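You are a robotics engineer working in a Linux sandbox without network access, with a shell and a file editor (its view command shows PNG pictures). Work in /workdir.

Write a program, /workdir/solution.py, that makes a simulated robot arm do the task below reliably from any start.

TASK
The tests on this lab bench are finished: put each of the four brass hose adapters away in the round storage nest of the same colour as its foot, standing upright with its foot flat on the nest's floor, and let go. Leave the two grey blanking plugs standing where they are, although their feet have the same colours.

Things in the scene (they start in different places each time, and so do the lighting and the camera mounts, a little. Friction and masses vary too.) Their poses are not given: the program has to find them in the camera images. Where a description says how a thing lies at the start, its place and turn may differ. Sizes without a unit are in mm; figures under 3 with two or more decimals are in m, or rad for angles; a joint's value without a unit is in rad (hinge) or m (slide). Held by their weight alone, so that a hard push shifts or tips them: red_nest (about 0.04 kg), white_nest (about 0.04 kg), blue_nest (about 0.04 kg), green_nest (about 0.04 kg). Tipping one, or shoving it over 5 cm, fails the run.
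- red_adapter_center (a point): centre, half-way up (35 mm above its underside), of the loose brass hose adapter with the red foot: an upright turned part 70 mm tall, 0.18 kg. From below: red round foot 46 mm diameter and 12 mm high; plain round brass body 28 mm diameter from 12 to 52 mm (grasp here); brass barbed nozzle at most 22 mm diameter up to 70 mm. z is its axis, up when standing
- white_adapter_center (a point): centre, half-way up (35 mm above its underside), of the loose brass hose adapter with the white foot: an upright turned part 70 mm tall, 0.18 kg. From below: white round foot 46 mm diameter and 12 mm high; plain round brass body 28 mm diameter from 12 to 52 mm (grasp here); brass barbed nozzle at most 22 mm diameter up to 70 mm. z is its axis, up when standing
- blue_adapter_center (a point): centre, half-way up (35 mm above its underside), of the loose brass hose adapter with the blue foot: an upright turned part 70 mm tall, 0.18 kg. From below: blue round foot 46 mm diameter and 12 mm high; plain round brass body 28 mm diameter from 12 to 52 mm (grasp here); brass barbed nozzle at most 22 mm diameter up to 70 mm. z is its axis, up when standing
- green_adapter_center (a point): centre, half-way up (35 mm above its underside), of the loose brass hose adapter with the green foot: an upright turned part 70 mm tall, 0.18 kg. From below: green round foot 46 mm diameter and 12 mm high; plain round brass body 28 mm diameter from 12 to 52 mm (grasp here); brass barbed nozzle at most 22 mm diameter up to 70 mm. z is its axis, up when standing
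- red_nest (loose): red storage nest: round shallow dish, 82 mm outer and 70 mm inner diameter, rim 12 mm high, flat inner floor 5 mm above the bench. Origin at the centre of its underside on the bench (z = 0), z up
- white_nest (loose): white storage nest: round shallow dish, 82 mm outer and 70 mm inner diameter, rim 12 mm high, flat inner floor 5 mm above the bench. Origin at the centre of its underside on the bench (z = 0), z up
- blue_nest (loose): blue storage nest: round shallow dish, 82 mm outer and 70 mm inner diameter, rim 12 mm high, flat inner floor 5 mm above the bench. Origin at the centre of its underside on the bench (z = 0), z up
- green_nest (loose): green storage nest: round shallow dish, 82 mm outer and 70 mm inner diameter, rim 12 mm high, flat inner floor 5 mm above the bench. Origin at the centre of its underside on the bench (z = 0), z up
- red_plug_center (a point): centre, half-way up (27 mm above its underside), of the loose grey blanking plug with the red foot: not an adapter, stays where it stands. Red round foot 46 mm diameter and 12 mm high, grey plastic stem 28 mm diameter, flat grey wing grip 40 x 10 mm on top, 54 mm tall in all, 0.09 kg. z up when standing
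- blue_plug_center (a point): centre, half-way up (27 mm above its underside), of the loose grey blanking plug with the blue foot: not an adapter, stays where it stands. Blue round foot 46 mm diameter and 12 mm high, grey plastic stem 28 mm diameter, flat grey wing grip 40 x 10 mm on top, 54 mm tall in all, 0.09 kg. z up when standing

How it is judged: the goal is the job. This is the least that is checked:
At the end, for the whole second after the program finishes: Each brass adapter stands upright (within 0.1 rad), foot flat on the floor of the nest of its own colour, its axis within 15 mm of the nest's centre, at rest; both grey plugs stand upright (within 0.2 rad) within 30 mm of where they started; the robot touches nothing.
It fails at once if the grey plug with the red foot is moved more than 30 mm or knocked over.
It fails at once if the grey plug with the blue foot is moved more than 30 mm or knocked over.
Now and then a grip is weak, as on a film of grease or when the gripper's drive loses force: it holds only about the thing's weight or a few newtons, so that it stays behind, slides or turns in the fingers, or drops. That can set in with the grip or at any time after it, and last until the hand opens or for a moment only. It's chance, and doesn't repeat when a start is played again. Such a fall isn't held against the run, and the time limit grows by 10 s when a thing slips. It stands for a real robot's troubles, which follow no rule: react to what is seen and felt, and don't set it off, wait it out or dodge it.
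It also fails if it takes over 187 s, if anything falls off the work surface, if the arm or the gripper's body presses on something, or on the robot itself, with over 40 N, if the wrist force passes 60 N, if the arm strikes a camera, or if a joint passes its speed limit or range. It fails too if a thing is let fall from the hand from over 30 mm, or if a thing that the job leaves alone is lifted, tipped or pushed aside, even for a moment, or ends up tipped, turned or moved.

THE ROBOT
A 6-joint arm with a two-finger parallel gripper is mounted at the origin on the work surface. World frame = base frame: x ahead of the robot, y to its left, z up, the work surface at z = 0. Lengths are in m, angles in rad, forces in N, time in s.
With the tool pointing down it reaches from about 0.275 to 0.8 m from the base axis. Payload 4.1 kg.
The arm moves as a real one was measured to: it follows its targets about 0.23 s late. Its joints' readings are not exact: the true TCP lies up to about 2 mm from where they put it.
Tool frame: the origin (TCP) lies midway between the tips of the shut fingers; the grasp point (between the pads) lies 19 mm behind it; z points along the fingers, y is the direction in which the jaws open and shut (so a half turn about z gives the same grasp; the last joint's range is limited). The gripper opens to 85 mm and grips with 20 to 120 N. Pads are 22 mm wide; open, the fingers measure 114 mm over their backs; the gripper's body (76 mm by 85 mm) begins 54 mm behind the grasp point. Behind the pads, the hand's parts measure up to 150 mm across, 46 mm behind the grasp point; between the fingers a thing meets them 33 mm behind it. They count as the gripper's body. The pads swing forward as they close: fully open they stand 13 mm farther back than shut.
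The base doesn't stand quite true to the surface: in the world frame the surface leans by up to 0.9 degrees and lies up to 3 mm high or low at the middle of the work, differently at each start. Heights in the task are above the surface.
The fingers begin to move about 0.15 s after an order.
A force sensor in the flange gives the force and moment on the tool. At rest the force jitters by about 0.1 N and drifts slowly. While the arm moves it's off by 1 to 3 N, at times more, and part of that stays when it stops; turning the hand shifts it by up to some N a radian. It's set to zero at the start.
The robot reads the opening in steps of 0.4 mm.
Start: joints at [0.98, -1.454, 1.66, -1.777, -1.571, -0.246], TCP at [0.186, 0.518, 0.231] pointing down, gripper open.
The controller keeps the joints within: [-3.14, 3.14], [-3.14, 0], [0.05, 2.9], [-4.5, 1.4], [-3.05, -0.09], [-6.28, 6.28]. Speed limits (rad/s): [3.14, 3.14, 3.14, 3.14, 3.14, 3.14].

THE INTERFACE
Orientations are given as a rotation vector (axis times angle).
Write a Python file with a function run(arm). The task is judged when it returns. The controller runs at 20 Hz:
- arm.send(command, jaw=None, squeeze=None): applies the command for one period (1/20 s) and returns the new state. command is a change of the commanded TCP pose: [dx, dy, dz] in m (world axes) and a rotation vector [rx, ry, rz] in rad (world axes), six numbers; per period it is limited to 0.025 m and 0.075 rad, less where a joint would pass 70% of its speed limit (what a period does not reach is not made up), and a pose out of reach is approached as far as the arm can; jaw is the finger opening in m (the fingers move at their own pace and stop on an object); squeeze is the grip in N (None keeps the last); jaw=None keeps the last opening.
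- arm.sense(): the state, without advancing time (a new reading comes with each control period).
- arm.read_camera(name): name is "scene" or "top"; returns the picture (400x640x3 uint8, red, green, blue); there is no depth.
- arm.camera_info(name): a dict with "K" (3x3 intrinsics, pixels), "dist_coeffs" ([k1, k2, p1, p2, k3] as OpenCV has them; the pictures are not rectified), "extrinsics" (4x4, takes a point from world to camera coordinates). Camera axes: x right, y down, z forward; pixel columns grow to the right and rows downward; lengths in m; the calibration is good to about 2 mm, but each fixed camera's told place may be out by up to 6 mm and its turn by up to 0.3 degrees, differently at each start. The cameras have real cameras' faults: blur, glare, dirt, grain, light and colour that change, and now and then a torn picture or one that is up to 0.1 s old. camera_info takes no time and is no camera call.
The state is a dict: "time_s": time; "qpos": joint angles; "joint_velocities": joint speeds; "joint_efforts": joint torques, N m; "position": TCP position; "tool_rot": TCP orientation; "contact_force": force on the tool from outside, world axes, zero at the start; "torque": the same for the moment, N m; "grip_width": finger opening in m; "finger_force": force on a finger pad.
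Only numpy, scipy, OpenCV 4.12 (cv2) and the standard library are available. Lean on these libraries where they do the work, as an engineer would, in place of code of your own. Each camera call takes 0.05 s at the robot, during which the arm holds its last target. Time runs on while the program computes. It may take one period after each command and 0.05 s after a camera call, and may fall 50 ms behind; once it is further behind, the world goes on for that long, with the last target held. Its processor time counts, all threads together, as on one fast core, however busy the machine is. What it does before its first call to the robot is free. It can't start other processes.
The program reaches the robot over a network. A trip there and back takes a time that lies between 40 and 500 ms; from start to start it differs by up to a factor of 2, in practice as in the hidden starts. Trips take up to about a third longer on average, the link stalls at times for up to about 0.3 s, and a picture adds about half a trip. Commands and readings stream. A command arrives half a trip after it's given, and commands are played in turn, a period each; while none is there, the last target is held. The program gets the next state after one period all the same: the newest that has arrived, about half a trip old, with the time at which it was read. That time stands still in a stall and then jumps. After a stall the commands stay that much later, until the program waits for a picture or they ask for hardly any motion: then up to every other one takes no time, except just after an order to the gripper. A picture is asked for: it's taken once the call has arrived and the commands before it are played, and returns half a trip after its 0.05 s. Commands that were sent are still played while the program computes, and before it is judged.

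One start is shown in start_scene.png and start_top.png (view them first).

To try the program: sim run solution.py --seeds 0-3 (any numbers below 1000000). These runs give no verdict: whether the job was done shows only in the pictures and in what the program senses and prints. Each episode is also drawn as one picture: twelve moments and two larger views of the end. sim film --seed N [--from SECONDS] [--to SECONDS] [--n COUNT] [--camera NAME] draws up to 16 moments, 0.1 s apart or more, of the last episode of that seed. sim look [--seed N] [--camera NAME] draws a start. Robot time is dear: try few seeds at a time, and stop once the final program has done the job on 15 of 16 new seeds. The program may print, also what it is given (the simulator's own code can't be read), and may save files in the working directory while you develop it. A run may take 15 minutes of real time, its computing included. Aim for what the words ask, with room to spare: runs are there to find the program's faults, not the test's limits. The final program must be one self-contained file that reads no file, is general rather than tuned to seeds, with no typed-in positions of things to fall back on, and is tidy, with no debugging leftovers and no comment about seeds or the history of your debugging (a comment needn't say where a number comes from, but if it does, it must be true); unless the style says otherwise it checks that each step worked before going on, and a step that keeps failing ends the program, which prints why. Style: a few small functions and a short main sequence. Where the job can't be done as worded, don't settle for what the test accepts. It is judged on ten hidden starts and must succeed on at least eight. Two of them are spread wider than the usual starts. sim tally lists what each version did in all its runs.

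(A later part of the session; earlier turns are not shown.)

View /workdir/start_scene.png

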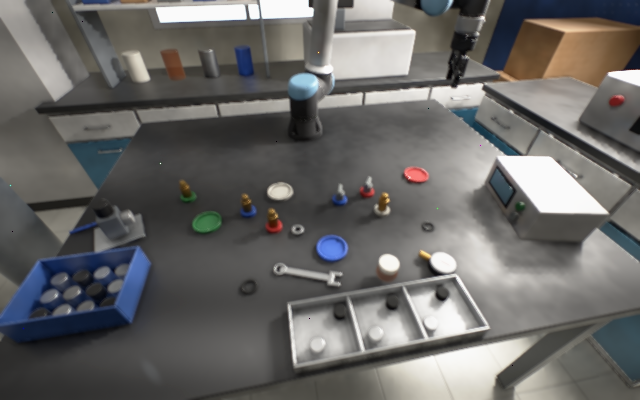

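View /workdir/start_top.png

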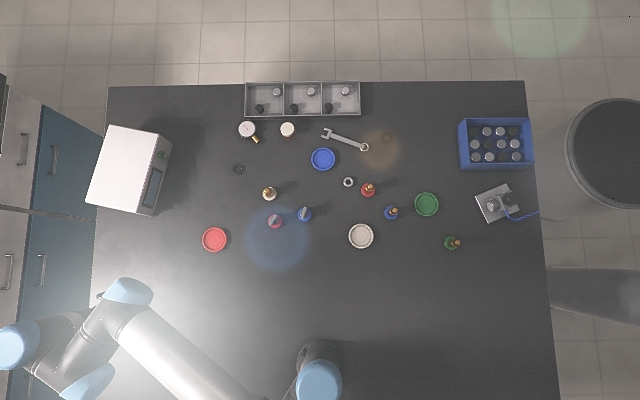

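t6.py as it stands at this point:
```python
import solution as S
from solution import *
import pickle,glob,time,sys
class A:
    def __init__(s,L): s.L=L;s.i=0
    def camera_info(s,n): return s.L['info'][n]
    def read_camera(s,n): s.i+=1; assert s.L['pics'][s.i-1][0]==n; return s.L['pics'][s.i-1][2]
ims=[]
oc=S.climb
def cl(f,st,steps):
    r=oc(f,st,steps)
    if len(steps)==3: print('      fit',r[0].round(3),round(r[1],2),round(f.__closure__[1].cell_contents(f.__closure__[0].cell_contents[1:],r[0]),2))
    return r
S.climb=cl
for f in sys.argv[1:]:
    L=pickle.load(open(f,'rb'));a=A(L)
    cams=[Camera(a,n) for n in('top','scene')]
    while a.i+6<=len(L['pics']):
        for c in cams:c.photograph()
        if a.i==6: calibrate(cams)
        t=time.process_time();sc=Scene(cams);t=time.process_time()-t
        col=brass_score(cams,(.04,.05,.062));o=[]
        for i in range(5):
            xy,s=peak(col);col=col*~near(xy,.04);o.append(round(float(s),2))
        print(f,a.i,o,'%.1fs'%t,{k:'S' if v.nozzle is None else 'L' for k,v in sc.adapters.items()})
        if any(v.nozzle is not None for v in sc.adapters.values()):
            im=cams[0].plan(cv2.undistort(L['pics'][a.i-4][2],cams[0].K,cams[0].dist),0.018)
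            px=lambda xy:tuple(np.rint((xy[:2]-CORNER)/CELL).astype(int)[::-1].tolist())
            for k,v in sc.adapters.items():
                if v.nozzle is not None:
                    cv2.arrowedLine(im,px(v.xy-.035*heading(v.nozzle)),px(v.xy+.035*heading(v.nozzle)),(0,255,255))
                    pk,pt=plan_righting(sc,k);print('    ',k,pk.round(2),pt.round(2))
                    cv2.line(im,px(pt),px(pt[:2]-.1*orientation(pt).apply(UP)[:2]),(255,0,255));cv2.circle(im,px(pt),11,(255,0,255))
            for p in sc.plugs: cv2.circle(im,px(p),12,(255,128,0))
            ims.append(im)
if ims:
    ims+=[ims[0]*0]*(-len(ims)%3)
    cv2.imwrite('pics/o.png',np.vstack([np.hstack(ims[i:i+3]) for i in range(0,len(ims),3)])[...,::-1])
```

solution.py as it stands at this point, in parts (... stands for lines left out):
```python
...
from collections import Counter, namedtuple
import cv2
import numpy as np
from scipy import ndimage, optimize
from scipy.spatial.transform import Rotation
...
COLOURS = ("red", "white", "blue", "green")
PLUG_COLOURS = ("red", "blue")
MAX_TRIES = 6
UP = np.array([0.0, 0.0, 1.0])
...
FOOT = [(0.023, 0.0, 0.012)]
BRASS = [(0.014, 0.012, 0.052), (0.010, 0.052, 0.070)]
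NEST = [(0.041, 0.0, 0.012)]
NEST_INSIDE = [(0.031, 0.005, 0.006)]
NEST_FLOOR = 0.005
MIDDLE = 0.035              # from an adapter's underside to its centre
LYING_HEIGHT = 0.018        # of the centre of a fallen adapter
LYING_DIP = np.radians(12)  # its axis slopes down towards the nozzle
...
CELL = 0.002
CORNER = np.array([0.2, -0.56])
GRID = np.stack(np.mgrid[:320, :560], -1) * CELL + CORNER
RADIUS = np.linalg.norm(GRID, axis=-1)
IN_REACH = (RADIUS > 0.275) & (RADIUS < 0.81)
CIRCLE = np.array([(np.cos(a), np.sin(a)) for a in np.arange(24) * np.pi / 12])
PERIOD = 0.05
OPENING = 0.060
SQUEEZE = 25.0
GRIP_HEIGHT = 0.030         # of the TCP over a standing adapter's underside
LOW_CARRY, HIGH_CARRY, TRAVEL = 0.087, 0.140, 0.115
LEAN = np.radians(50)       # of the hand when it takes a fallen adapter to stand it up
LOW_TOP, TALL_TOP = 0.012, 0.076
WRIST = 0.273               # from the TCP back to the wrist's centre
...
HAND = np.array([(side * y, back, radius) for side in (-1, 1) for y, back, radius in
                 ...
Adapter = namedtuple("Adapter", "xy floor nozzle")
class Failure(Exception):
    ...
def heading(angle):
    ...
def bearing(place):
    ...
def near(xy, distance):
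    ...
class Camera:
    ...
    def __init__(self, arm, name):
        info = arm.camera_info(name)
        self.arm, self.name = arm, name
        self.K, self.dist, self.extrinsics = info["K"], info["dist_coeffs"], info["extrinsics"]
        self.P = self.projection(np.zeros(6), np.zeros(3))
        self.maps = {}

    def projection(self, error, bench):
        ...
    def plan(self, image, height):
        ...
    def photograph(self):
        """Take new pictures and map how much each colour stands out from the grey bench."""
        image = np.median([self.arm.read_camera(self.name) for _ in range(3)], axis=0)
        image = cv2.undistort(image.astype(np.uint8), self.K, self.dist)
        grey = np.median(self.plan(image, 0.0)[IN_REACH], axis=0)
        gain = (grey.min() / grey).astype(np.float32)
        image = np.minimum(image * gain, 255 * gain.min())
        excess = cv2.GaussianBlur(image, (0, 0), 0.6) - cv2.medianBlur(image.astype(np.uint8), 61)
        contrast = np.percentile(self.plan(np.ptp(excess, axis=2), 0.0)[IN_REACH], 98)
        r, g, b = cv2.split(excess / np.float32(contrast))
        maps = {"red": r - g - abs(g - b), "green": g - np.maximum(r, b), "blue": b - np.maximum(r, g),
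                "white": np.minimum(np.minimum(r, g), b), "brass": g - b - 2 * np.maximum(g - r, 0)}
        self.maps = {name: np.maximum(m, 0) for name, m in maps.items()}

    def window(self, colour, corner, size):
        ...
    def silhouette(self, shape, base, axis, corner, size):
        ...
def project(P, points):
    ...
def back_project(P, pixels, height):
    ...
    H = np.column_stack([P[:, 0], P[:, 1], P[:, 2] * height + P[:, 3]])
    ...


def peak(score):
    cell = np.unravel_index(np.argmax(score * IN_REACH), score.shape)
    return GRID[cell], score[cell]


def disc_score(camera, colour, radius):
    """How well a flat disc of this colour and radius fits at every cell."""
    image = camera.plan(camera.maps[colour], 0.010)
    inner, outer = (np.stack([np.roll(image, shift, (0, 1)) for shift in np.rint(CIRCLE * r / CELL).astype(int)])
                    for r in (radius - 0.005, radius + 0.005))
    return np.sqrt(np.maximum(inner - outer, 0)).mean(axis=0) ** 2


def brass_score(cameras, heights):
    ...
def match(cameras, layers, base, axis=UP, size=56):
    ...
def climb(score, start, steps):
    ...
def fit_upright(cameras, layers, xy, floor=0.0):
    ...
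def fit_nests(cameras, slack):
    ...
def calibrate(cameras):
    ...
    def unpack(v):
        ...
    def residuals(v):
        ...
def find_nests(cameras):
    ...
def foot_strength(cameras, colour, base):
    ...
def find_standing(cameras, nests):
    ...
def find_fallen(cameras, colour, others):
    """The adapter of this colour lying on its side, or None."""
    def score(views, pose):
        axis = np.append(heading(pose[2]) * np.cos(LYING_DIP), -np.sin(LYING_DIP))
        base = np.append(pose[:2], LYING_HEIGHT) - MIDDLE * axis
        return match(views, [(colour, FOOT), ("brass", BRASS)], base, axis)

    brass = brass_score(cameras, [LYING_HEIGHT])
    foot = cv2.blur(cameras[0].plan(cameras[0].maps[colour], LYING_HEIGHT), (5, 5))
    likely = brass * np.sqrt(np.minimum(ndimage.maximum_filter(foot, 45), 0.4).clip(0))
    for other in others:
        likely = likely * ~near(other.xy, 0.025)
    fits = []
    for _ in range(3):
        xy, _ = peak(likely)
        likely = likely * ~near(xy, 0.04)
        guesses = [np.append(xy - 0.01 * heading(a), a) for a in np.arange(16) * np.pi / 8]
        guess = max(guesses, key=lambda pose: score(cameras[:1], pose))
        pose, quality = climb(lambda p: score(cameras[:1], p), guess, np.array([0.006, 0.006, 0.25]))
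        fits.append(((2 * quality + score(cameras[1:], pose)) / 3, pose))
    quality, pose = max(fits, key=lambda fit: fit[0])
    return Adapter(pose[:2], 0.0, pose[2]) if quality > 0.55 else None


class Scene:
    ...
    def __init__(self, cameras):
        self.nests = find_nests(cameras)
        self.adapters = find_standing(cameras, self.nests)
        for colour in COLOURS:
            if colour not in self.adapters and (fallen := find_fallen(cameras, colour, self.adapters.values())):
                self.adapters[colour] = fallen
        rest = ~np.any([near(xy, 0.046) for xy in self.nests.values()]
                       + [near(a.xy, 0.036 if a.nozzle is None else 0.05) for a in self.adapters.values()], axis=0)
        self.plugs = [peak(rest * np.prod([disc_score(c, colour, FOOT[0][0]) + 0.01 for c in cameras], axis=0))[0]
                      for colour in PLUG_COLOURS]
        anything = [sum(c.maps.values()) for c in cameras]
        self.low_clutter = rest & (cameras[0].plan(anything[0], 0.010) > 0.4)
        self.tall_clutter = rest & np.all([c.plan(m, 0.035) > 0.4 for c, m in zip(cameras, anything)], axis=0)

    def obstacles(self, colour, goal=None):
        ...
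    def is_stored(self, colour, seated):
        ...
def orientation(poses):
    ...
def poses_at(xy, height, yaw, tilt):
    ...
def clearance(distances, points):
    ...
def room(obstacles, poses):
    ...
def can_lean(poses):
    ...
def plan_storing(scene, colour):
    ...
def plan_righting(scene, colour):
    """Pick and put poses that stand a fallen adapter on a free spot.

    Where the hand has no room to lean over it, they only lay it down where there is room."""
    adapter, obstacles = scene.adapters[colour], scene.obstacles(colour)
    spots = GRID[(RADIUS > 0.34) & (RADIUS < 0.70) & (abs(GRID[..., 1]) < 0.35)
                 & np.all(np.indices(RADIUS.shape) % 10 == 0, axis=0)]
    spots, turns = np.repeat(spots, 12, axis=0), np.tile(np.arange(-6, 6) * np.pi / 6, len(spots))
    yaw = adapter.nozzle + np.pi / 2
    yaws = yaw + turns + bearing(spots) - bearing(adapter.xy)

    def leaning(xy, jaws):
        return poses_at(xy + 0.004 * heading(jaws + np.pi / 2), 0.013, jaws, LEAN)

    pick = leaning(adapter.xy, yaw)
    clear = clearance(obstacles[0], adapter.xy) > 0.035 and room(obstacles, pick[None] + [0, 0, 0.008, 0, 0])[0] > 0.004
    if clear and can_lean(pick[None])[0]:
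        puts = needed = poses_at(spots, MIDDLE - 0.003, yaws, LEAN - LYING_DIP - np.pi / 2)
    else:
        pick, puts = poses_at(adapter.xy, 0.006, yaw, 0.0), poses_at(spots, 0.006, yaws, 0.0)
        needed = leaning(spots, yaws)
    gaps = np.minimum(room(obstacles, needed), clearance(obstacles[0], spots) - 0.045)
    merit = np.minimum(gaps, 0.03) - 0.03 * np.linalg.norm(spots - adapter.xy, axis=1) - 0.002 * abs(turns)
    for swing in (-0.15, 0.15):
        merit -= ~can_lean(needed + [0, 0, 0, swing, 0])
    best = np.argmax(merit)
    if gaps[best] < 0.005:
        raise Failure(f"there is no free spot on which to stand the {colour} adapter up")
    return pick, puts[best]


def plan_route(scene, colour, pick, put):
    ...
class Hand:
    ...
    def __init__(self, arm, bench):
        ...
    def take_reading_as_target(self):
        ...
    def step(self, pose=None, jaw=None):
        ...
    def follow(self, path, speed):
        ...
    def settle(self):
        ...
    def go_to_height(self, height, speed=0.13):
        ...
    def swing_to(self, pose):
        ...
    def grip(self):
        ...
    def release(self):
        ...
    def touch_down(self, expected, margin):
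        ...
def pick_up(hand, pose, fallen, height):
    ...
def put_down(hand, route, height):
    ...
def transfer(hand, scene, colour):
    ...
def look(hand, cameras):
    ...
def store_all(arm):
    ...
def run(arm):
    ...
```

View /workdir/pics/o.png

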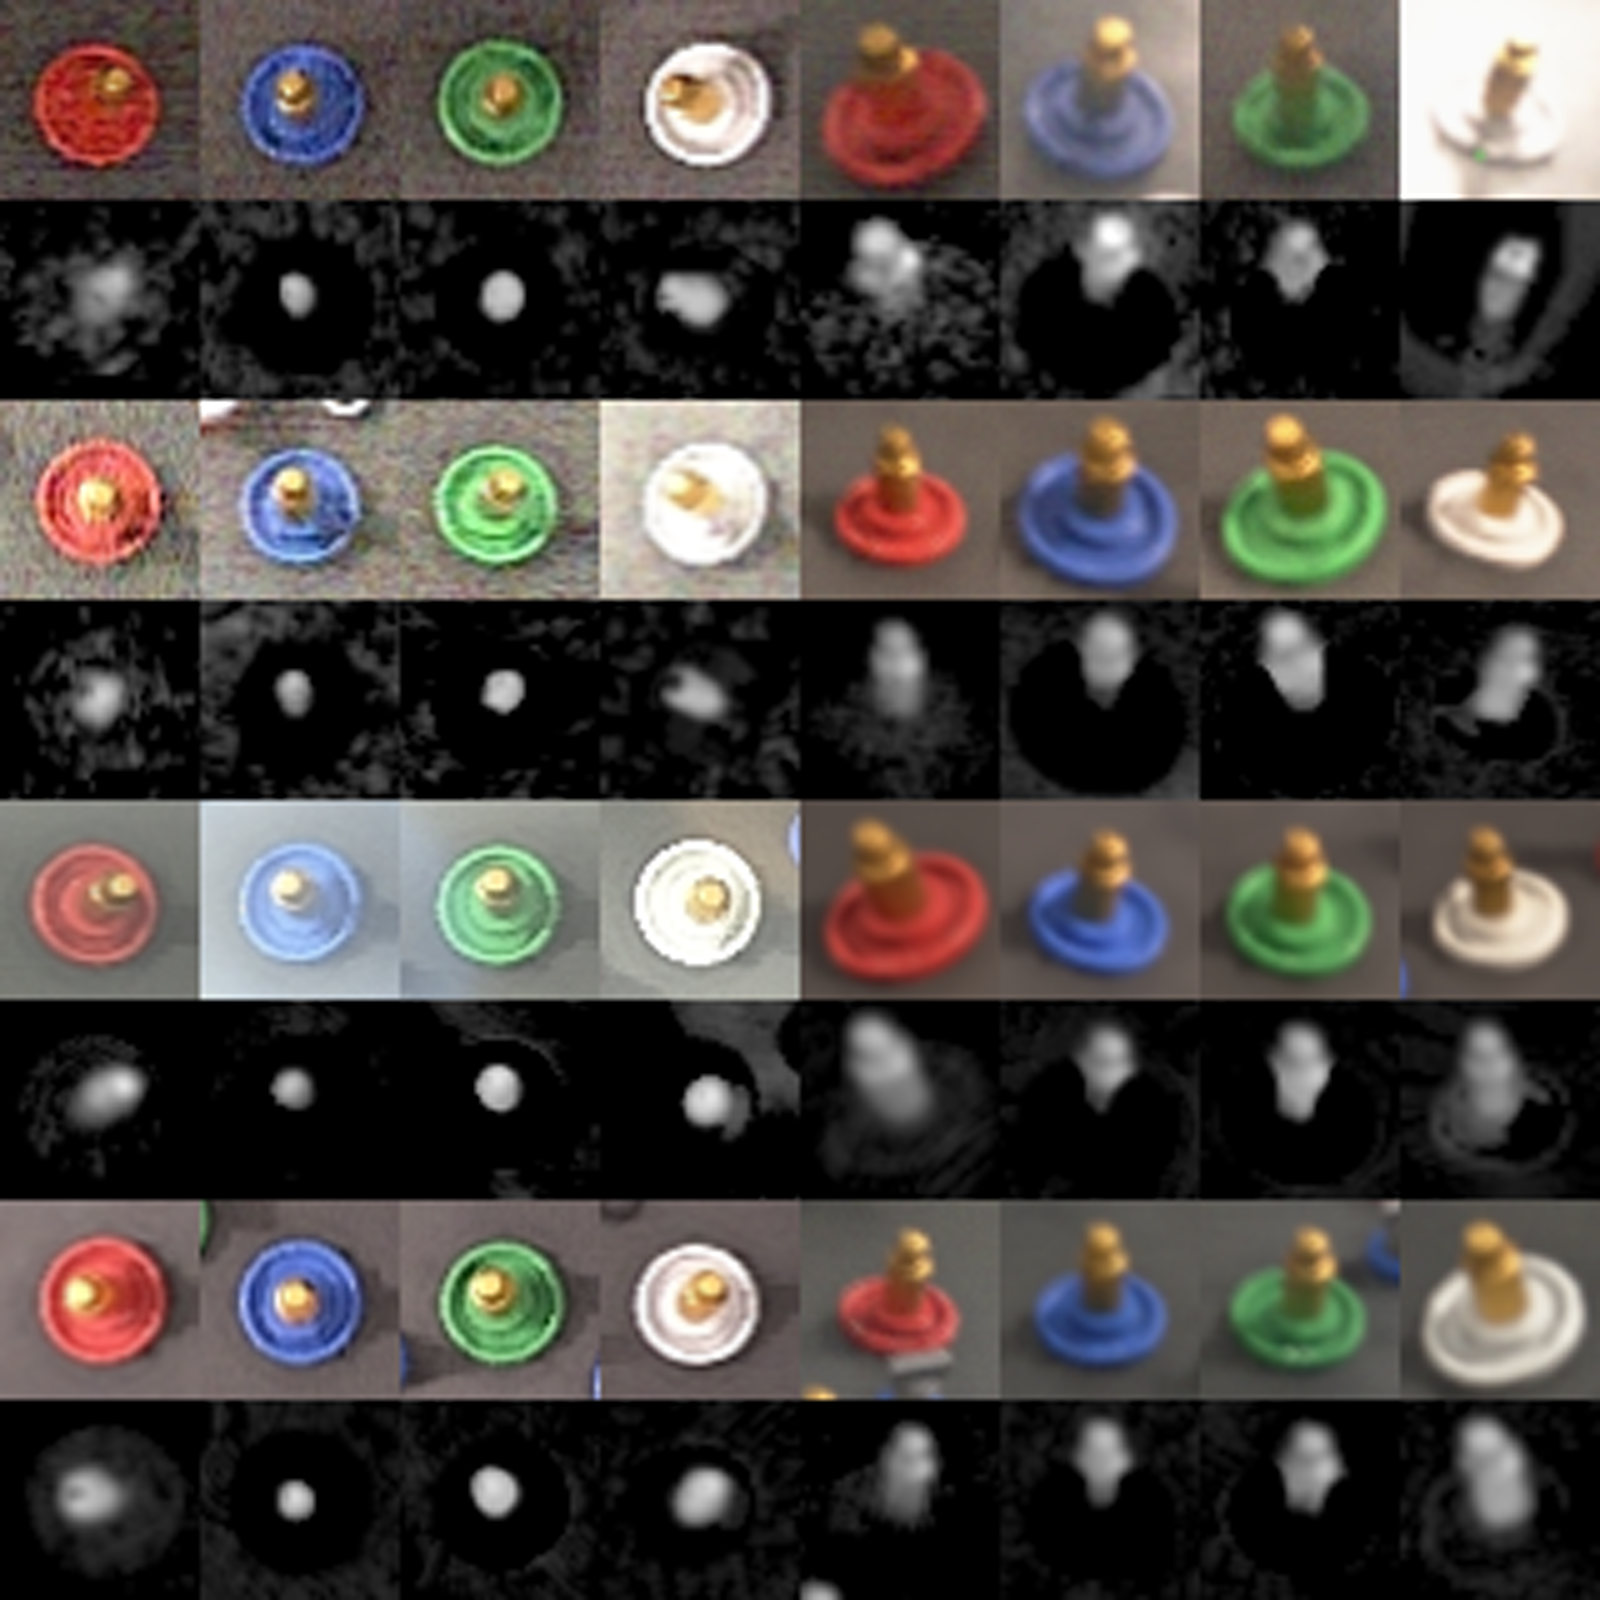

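```bash
cd /workdir; python3 - <<'E'
s=open('solution.py').read()
s=s.replace('''    clear = clearance(obstacles[0], adapter.xy) > 0.035 and room(obstacles, pick[None] + [0, 0, 0.008, 0, 0])[0] > 0.004
    if clear and can_lean(pick[None])[0]:''','''    alone = clearance(obstacles[0], adapter.xy[None]) > 0.035
    if np.all(alone & (room(obstacles, pick[None]) > 0.006) & can_lean(pick[None])):''')
open('solution.py','w').write(s)
E
OMP_NUM_THREADS=1 python3 t6.py logs/x*
```

View /workdir/pics/o.png

```text
logs/x010408.pkl 6 [0.7, 0.68, 0.65, 0.61, 0.13] 1.0s {'red': 'S', 'white': 'S', 'blue': 'S', 'green': 'S'}
      fit [0.532 0.156 2.166] 0.9 0.71
      fit [0.737 0.222 4.421] 0.39 0.25
      fit [0.502 0.06  4.822] 0.62 0.21
logs/x010408.pkl 12 [0.7, 0.69, 0.6, 0.17, 0.13] 1.3s {'red': 'S', 'white': 'S', 'green': 'S', 'blue': 'L'}
     blue [0.53 0.16 0.01 3.74 0.  ] [0.62 0.12 0.01 3.12 0.  ]
      fit [0.532 0.156 2.157] 0.9 0.71
      fit [0.745 0.213 3.254] 0.43 0.19
      fit [ 0.398 -0.21   2.002] 0.46 0.34
      fit [ 0.398 -0.213  1.923] 0.96 0.88
      fit [0.728 0.205 0.95 ] 0.42 0.26
      fit [0.527 0.163 2.423] 0.42 0.24
logs/x010408.pkl 18 [0.7, 0.68, 0.16, 0.16, 0.13] 1.5s {'red': 'S', 'white': 'S', 'blue': 'L', 'green': 'L'}
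     blue [0.53 0.16 0.01 3.73 0.  ] [0.62 0.12 0.01 3.11 0.  ]
     green [ 0.4  -0.21  0.01  3.49  0.  ] [ 0.36 -0.2   0.01  2.95  0.  ]
      fit [0.357 0.149 2.   ] 0.95 0.83
      fit [ 0.396 -0.206  5.095] 0.52 0.39
      fit [0.736 0.218 4.683] 0.41 0.23
      fit [0.532 0.156 2.157] 0.9 0.71
      fit [ 0.396 -0.209  5.237] 0.45 0.29
      fit [0.735 0.207 4.969] 0.44 0.24
      fit [ 0.398 -0.213  1.899] 0.96 0.89
      fit [0.744 0.219 3.842] 0.48 0.22
      fit [0.356 0.154 2.201] 0.43 0.39
logs/x010408.pkl 24 [0.69, 0.18, 0.17, 0.12, 0.09] 1.4s {'white': 'S', 'red': 'L', 'blue': 'L', 'green': 'L'}
     red [0.36 0.15 0.01 3.57 0.87] [ 0.36  0.14  0.03  3.55 -0.91]
     blue [0.53 0.16 0.01 3.73 0.  ] [0.62 0.12 0.01 3.11 0.  ]
     green [ 0.4  -0.21  0.01  3.47  0.  ] [ 0.36 -0.2   0.01  2.93  0.  ]
      fit [0.357 0.149 2.011] 0.96 0.83
      fit [ 0.397 -0.207  4.885] 0.55 0.36
      fit [0.736 0.219 4.484] 0.46 0.23
      fit [ 0.398 -0.213  5.043] 0.49 0.42
      fit [0.528 0.161 2.134] 0.69 0.32
      fit [0.415 0.042 3.679] 0.95 0.77
      fit [0.532 0.156 2.173] 0.9 0.71
      fit [ 0.403 -0.229  1.986] 0.38 0.1
      fit [0.742 0.211 3.054] 0.42 0.22
      fit [ 0.394 -0.199  5.002] 0.5 0.41
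      fit [ 0.394 -0.199  4.989] 0.5 0.41
      fit [0.731 0.213 5.543] 0.43 0.3
logs/x010408.pkl 30 [0.18, 0.16, 0.14, 0.13, 0.12] 2.0s {'red': 'L', 'white': 'L', 'blue': 'L'}
     red [0.36 0.15 0.01 3.58 0.87] [ 0.36  0.24  0.03  3.77 -0.91]
     white [0.42 0.04 0.01 5.25 0.  ] [0.42 0.04 0.01 6.29 0.  ]
     blue [0.53 0.16 0.01 3.74 0.  ] [0.62 0.12 0.01 3.13 0.  ]
logs/x028010.pkl 6 [0.66, 0.61, 0.59, 0.54, 0.16] 1.0s {'red': 'S', 'white': 'S', 'blue': 'S', 'green': 'S'}
logs/x028010.pkl 12 [0.65, 0.61, 0.6, 0.58, 0.15] 1.3s {'red': 'S', 'white': 'S', 'blue': 'S', 'green': 'S'}
      fit [ 0.596 -0.285  4.363] 0.85 0.78
      fit [0.738 0.22  4.325] 0.37 0.24
      fit [ 0.572 -0.558  0.091] 0.22 -0.05
logs/x028010.pkl 18 [0.64, 0.6, 0.57, 0.15, 0.1] 1.5s {'red': 'S', 'white': 'S', 'green': 'S', 'blue': 'L'}
     blue [ 0.6  -0.28  0.01  5.93  0.87] [ 0.6  -0.28  0.03  5.94 -0.91]
      fit [ 0.596 -0.285  4.377] 0.85 0.78
      fit [0.735 0.224 4.852] 0.36 0.24
      fit [ 0.575 -0.566  0.318] 0.17 -0.07
logs/x028010.pkl 24 [0.65, 0.6, 0.56, 0.16, 0.11] 1.4s {'red': 'S', 'white': 'S', 'green': 'S', 'blue': 'L'}
     blue [ 0.6  -0.28  0.01  5.95  0.87] [ 0.6  -0.28  0.03  5.96 -0.91]
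      fit [ 0.596 -0.285  4.382] 0.85 0.78
      fit [0.743 0.21  2.768] 0.37 0.22
      fit [0.529 0.057 2.982] 0.35 0.27
      fit [0.535 0.062 3.68 ] 0.43 0.38
      fit [0.535 0.062 3.685] 0.43 0.38
      fit [0.725 0.21  0.196] 0.38 0.26
logs/x028010.pkl 30 [0.61, 0.56, 0.22, 0.16, 0.1] 1.7s {'red': 'S', 'white': 'S', 'blue': 'L'}
     blue [ 0.6  -0.28  0.01  5.95  0.87] [ 0.6  -0.28  0.03  5.96 -0.91]
      fit [ 0.596 -0.285  4.376] 0.85 0.78
      fit [0.735 0.217 4.955] 0.37 0.26
      fit [0.532 0.062 4.166] 0.48 0.29
      fit [0.524 0.055 0.588] 0.88 0.9
      fit [0.536 0.064 3.77 ] 0.45 0.34
      fit [0.736 0.212 0.26 ] 0.34 0.24
logs/x028010.pkl 36 [0.6, 0.57, 0.21, 0.15, 0.1] 1.3s {'red': 'S', 'white': 'S', 'blue': 'L', 'green': 'L'}
     blue [ 0.6  -0.28  0.01  5.95  0.87] [ 0.6  -0.28  0.03  5.96 -0.91]
     green [0.52 0.06 0.01 2.16 0.  ] [0.48 0.2  0.01 2.45 0.  ]
      fit [ 0.596 -0.285  4.381] 0.85 0.78
      fit [0.738 0.219 4.351] 0.37 0.25
      fit [0.53  0.059 0.54 ] 0.43 0.37
      fit [0.524 0.055 0.578] 0.88 0.9
      fit [0.524 0.056 0.588] 0.88 0.89
      fit [0.733 0.211 0.554] 0.34 0.27
logs/x028010.pkl 42 [0.6, 0.6, 0.21, 0.16, 0.11] 1.2s {'red': 'S', 'white': 'S', 'blue': 'L', 'green': 'L'}
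     blue [ 0.6  -0.28  0.01  5.95  0.87] [ 0.6  -0.28  0.03  5.96 -0.91]
     green [0.52 0.06 0.01 2.15 0.  ] [0.48 0.2  0.01 2.44 0.  ]
      fit [ 0.596 -0.285  4.368] 0.85 0.79
      fit [0.734 0.216 4.96 ] 0.36 0.26
      fit [0.538 0.064 3.774] 0.4 0.42
      fit [0.524 0.055 0.585] 0.88 0.9
      fit [0.539 0.064 3.695] 0.44 0.33
      fit [0.729 0.207 0.691] 0.33 0.29
logs/x028010.pkl 48 [0.6, 0.57, 0.21, 0.17, 0.09] 1.2s {'red': 'S', 'white': 'S', 'blue': 'L', 'green': 'L'}
     blue [ 0.6  -0.28  0.01  5.94  0.87] [ 0.6  -0.28  0.03  5.95 -0.91]
     green [0.52 0.06 0.01 2.16 0.  ] [0.48 0.2  0.01 2.44 0.  ]
```

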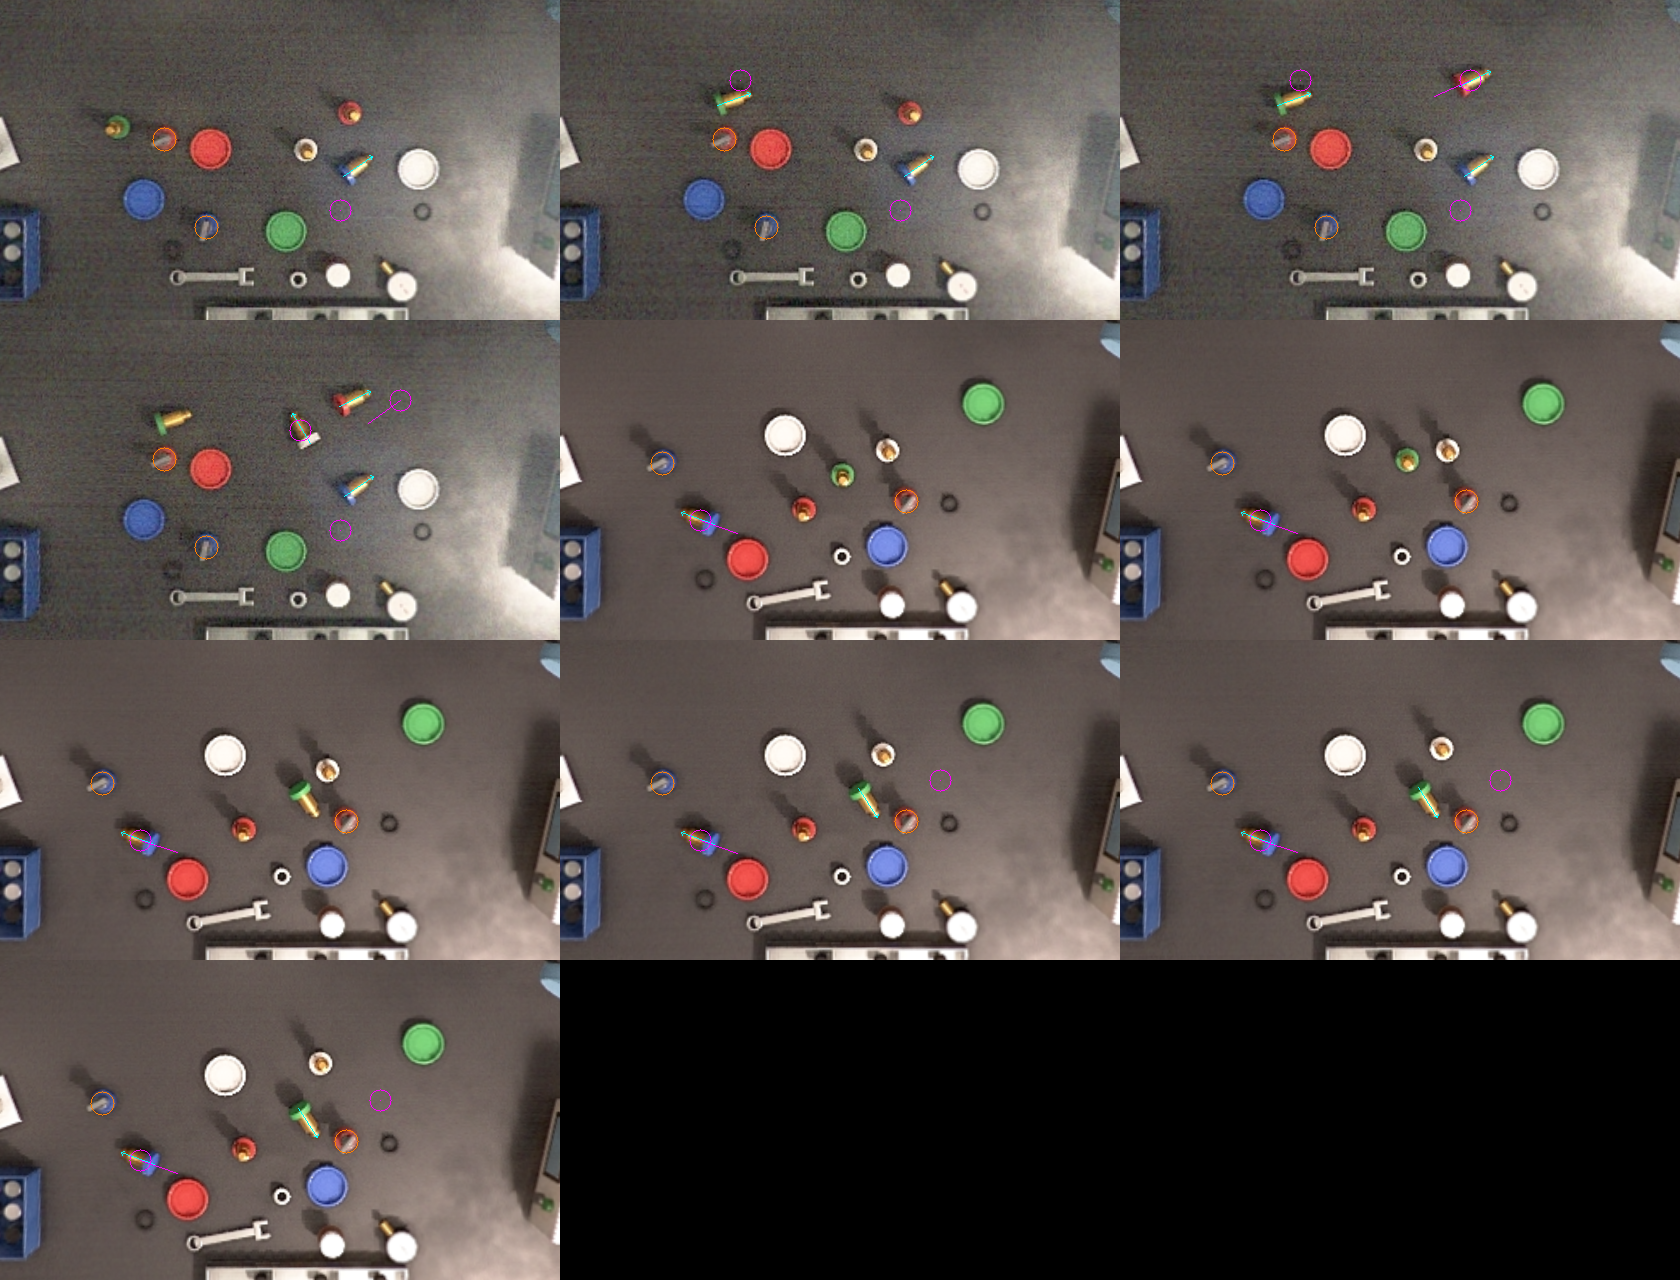

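```bash
cd /workdir; python3 - <<'E'
s=open('solution.py').read()
a=s.index("    brass = brass_score(cameras, [LYING_HEIGHT])");b=s.index("        pose, quality = climb(lambda p: score(cameras[:1], p)")
s=s[:a]+'''    brass, foot = (cv2.blur(cameras[0].plan(cameras[0].maps[c], LYING_HEIGHT), (3, 3)).clip(0, 0.6)
                   for c in ("brass", colour))
    likely = np.array([np.prod([shifted(brass, reach * ahead) for reach in (-0.012, 0.006, 0.024)], axis=0)
                       * np.prod([shifted(foot, side * ahead[::-1] * [1, -1] - 0.029 * ahead)
                                  for side in (-0.013, 0.013)], axis=0) for ahead in CIRCLE])
    best = likely.max(axis=0)
    for other in others:
        best = best * ~near(other.xy, 0.025)
    fits = []
    for _ in range(3):
        xy, _ = peak(best)
        best = best * ~near(xy, 0.02)
        guess = np.append(xy, bearing(CIRCLE[np.argmax(likely[:, near(xy, CELL / 2)])]))
'''+s[b:]
s=s.replace("quality > 0.55","quality > 0.5")
s=s.replace('''def disc_score(camera''','''def shifted(image, offset):
    """A grid image whose every cell holds the value found at this (x, y) offset from it."""
    return np.roll(image, -np.rint(offset / CELL).astype(int), (0, 1))


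def disc_score(camera''')
s=s.replace('''    inner, outer = (np.stack([np.roll(image, shift, (0, 1)) for shift in np.rint(CIRCLE * r / CELL).astype(int)])
                    for r in (radius - 0.005, radius + 0.005))
''','''    inner, outer = (np.stack([shifted(image, r * way) for way in CIRCLE]) for r in (radius - 0.005, radius + 0.005))
''')
s=s.replace("        self.maps = {}\n","        self.maps, self.dark = {}, None\n")
s=s.replace('''for name, m in maps.items()}
''','''for name, m in maps.items()}
        self.dark = -(r + g + b) / 3
''')
s=s.replace('''        self.tall_clutter =''','''        self.dark_patches = rest & (cameras[0].plan(cameras[0].dark, 0.003) > 0.18)  # black parts, or shadows
        self.tall_clutter =''')
s=s.replace('''        needed = leaning(spots, yaws)
''','''        needed = leaning(spots, yaws)
        if room([obstacles[1]] * 2, pick[None])[0] < -0.006:
            raise Failure(f"the {colour} adapter lies too close to something else to be gripped")
''')
s=s.replace('''    for swing in (-0.15''','''    merit += np.minimum(clearance(ndimage.distance_transform_edt(~scene.dark_patches) * CELL, spots), 0.055) / 2
    for swing in (-0.15''')
open('solution.py','w').write(s)
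t=open('t6.py').read()
t=t.replace("            for p in sc.plugs","            im[sc.dark_patches]=(120,0,120)\n            for p in sc.plugs")
open('t6.py','w').write(t)
E
OMP_NUM_THREADS=1 python3 t6.py logs/x* | grep -v '^     [a-z]' | cut -c1-140
```

View /workdir/pics/o.png

```text
logs/x010408.pkl 6 [0.7, 0.68, 0.65, 0.61, 0.13] 1.3s {'red': 'S', 'white': 'S', 'blue': 'S', 'green': 'S'}
      fit [0.532 0.156 2.165] 0.9 0.71
      fit [ 0.521  0.17  -0.79 ] 0.35 0.25
      fit [ 0.729  0.209 -2.558] 0.47 0.3
logs/x010408.pkl 12 [0.7, 0.69, 0.6, 0.17, 0.13] 1.4s {'red': 'S', 'white': 'S', 'green': 'S', 'blue': 'L'}
      fit [0.532 0.156 2.161] 0.9 0.71
      fit [ 0.395 -0.204 -1.315] 0.44 0.38
      fit [ 0.394 -0.176 -1.758] 0.33 0.13
      fit [ 0.398 -0.213  1.917] 0.96 0.89
      fit [ 0.398 -0.213  1.905] 0.96 0.89
      fit [ 0.398 -0.213  1.928] 0.96 0.88
logs/x010408.pkl 18 [0.7, 0.68, 0.16, 0.16, 0.13] 1.4s {'red': 'S', 'white': 'S', 'blue': 'L', 'green': 'L'}
      fit [0.357 0.149 1.99 ] 0.95 0.83
      fit [ 0.432 -0.226  3.083] 0.35 -0.07
      fit [ 0.504 -0.162 -1.914] 0.38 0.3
      fit [0.532 0.156 2.157] 0.9 0.71
      fit [ 0.52   0.163 -0.288] 0.38 0.09
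      fit [0.532 0.156 2.153] 0.9 0.71
      fit [ 0.398 -0.213  1.903] 0.96 0.89
      fit [ 0.398 -0.213  1.9  ] 0.96 0.89
      fit [ 0.348  0.166 -1.031] 0.51 0.33
logs/x010408.pkl 24 [0.69, 0.18, 0.17, 0.12, 0.09] 7.7s {'white': 'S', 'red': 'L', 'blue': 'L', 'green': 'L'}
      fit [0.357 0.148 2.016] 0.96 0.83
      fit [ 0.431 -0.226  3.086] 0.37 -0.07
      fit [ 0.397 -0.207 -1.401] 0.55 0.36
      fit [ 0.415  0.042 -2.608] 0.95 0.77
      fit [ 0.398 -0.212  1.945] 0.86 0.41
      fit [ 0.741  0.217 -2.437] 0.58 0.5
      fit [0.532 0.156 2.175] 0.9 0.71
      fit [ 0.39  -0.198 -1.099] 0.57 0.34
      fit [ 0.525  0.168 -0.999] 0.52 0.26
      fit [ 0.398 -0.213  1.916] 0.96 0.89
      fit [ 0.394 -0.199 -1.282] 0.5 0.41
      fit [ 0.398 -0.213  1.919] 0.96 0.89
logs/x010408.pkl 30 [0.18, 0.16, 0.14, 0.13, 0.12] 1.7s {'red': 'L', 'white': 'L', 'blue': 'L', 'green': 'L'}
logs/x028010.pkl 6 [0.66, 0.61, 0.59, 0.54, 0.16] 1.4s {'red': 'S', 'white': 'S', 'blue': 'S', 'green': 'S'}
logs/x028010.pkl 12 [0.65, 0.61, 0.6, 0.58, 0.15] 1.4s {'red': 'S', 'white': 'S', 'blue': 'S', 'green': 'S'}
      fit [ 0.596 -0.285 -1.925] 0.85 0.79
      fit [ 0.596 -0.285 -1.926] 0.85 0.79
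      fit [ 0.711  0.091 -0.016] 0.26 0.15
logs/x028010.pkl 18 [0.64, 0.6, 0.57, 0.15, 0.1] 1.6s {'red': 'S', 'white': 'S', 'green': 'S', 'blue': 'L'}
      fit [ 0.596 -0.285 -1.914] 0.85 0.78
      fit [ 0.712  0.086 -0.057] 0.28 0.17
      fit [ 0.596 -0.285 -1.914] 0.86 0.79
logs/x028010.pkl 24 [0.65, 0.6, 0.56, 0.16, 0.11] 1.8s {'red': 'S', 'white': 'S', 'green': 'S', 'blue': 'L'}
      fit [ 0.596 -0.285 -1.909] 0.85 0.78
      fit [ 0.596 -0.285 -1.913] 0.85 0.79
      fit [ 0.715  0.083 -0.092] 0.28 0.19
      fit [0.524 0.055 0.59 ] 0.88 0.91
      fit [0.524 0.055 0.591] 0.88 0.9
      fit [0.473 0.078 1.931] 0.37 0.14
logs/x028010.pkl 30 [0.61, 0.56, 0.22, 0.16, 0.1] 1.5s {'red': 'S', 'white': 'S', 'blue': 'L', 'green': 'L'}
      fit [ 0.596 -0.286 -1.915] 0.85 0.79
      fit [ 0.596 -0.285 -1.914] 0.85 0.78
      fit [0.707 0.094 0.02 ] 0.25 0.11
      fit [0.524 0.055 0.592] 0.88 0.9
      fit [0.524 0.055 0.582] 0.88 0.9
      fit [0.524 0.055 0.587] 0.88 0.91
logs/x028010.pkl 36 [0.6, 0.57, 0.21, 0.15, 0.1] 1.6s {'red': 'S', 'white': 'S', 'blue': 'L', 'green': 'L'}
      fit [ 0.596 -0.286 -1.904] 0.85 0.78
      fit [ 0.596 -0.286 -1.903] 0.85 0.79
      fit [ 0.715  0.083 -0.066] 0.29 0.18
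      fit [0.524 0.055 0.592] 0.88 0.9
      fit [0.524 0.055 0.578] 0.88 0.9
      fit [ 0.48   0.019 -2.358] 0.58 0.16
logs/x028010.pkl 42 [0.6, 0.6, 0.21, 0.16, 0.11] 1.3s {'red': 'S', 'white': 'S', 'blue': 'L', 'green': 'L'}
      fit [ 0.596 -0.285 -1.904] 0.85 0.79
      fit [ 0.596 -0.285 -1.898] 0.85 0.79
      fit [ 0.715  0.083 -0.065] 0.28 0.18
      fit [0.524 0.055 0.583] 0.88 0.9
      fit [0.524 0.055 0.599] 0.88 0.9
      fit [ 0.538  0.064 -2.584] 0.44 0.33
logs/x028010.pkl 48 [0.6, 0.57, 0.21, 0.17, 0.09] 1.6s {'red': 'S', 'white': 'S', 'blue': 'L', 'green': 'L'}
```

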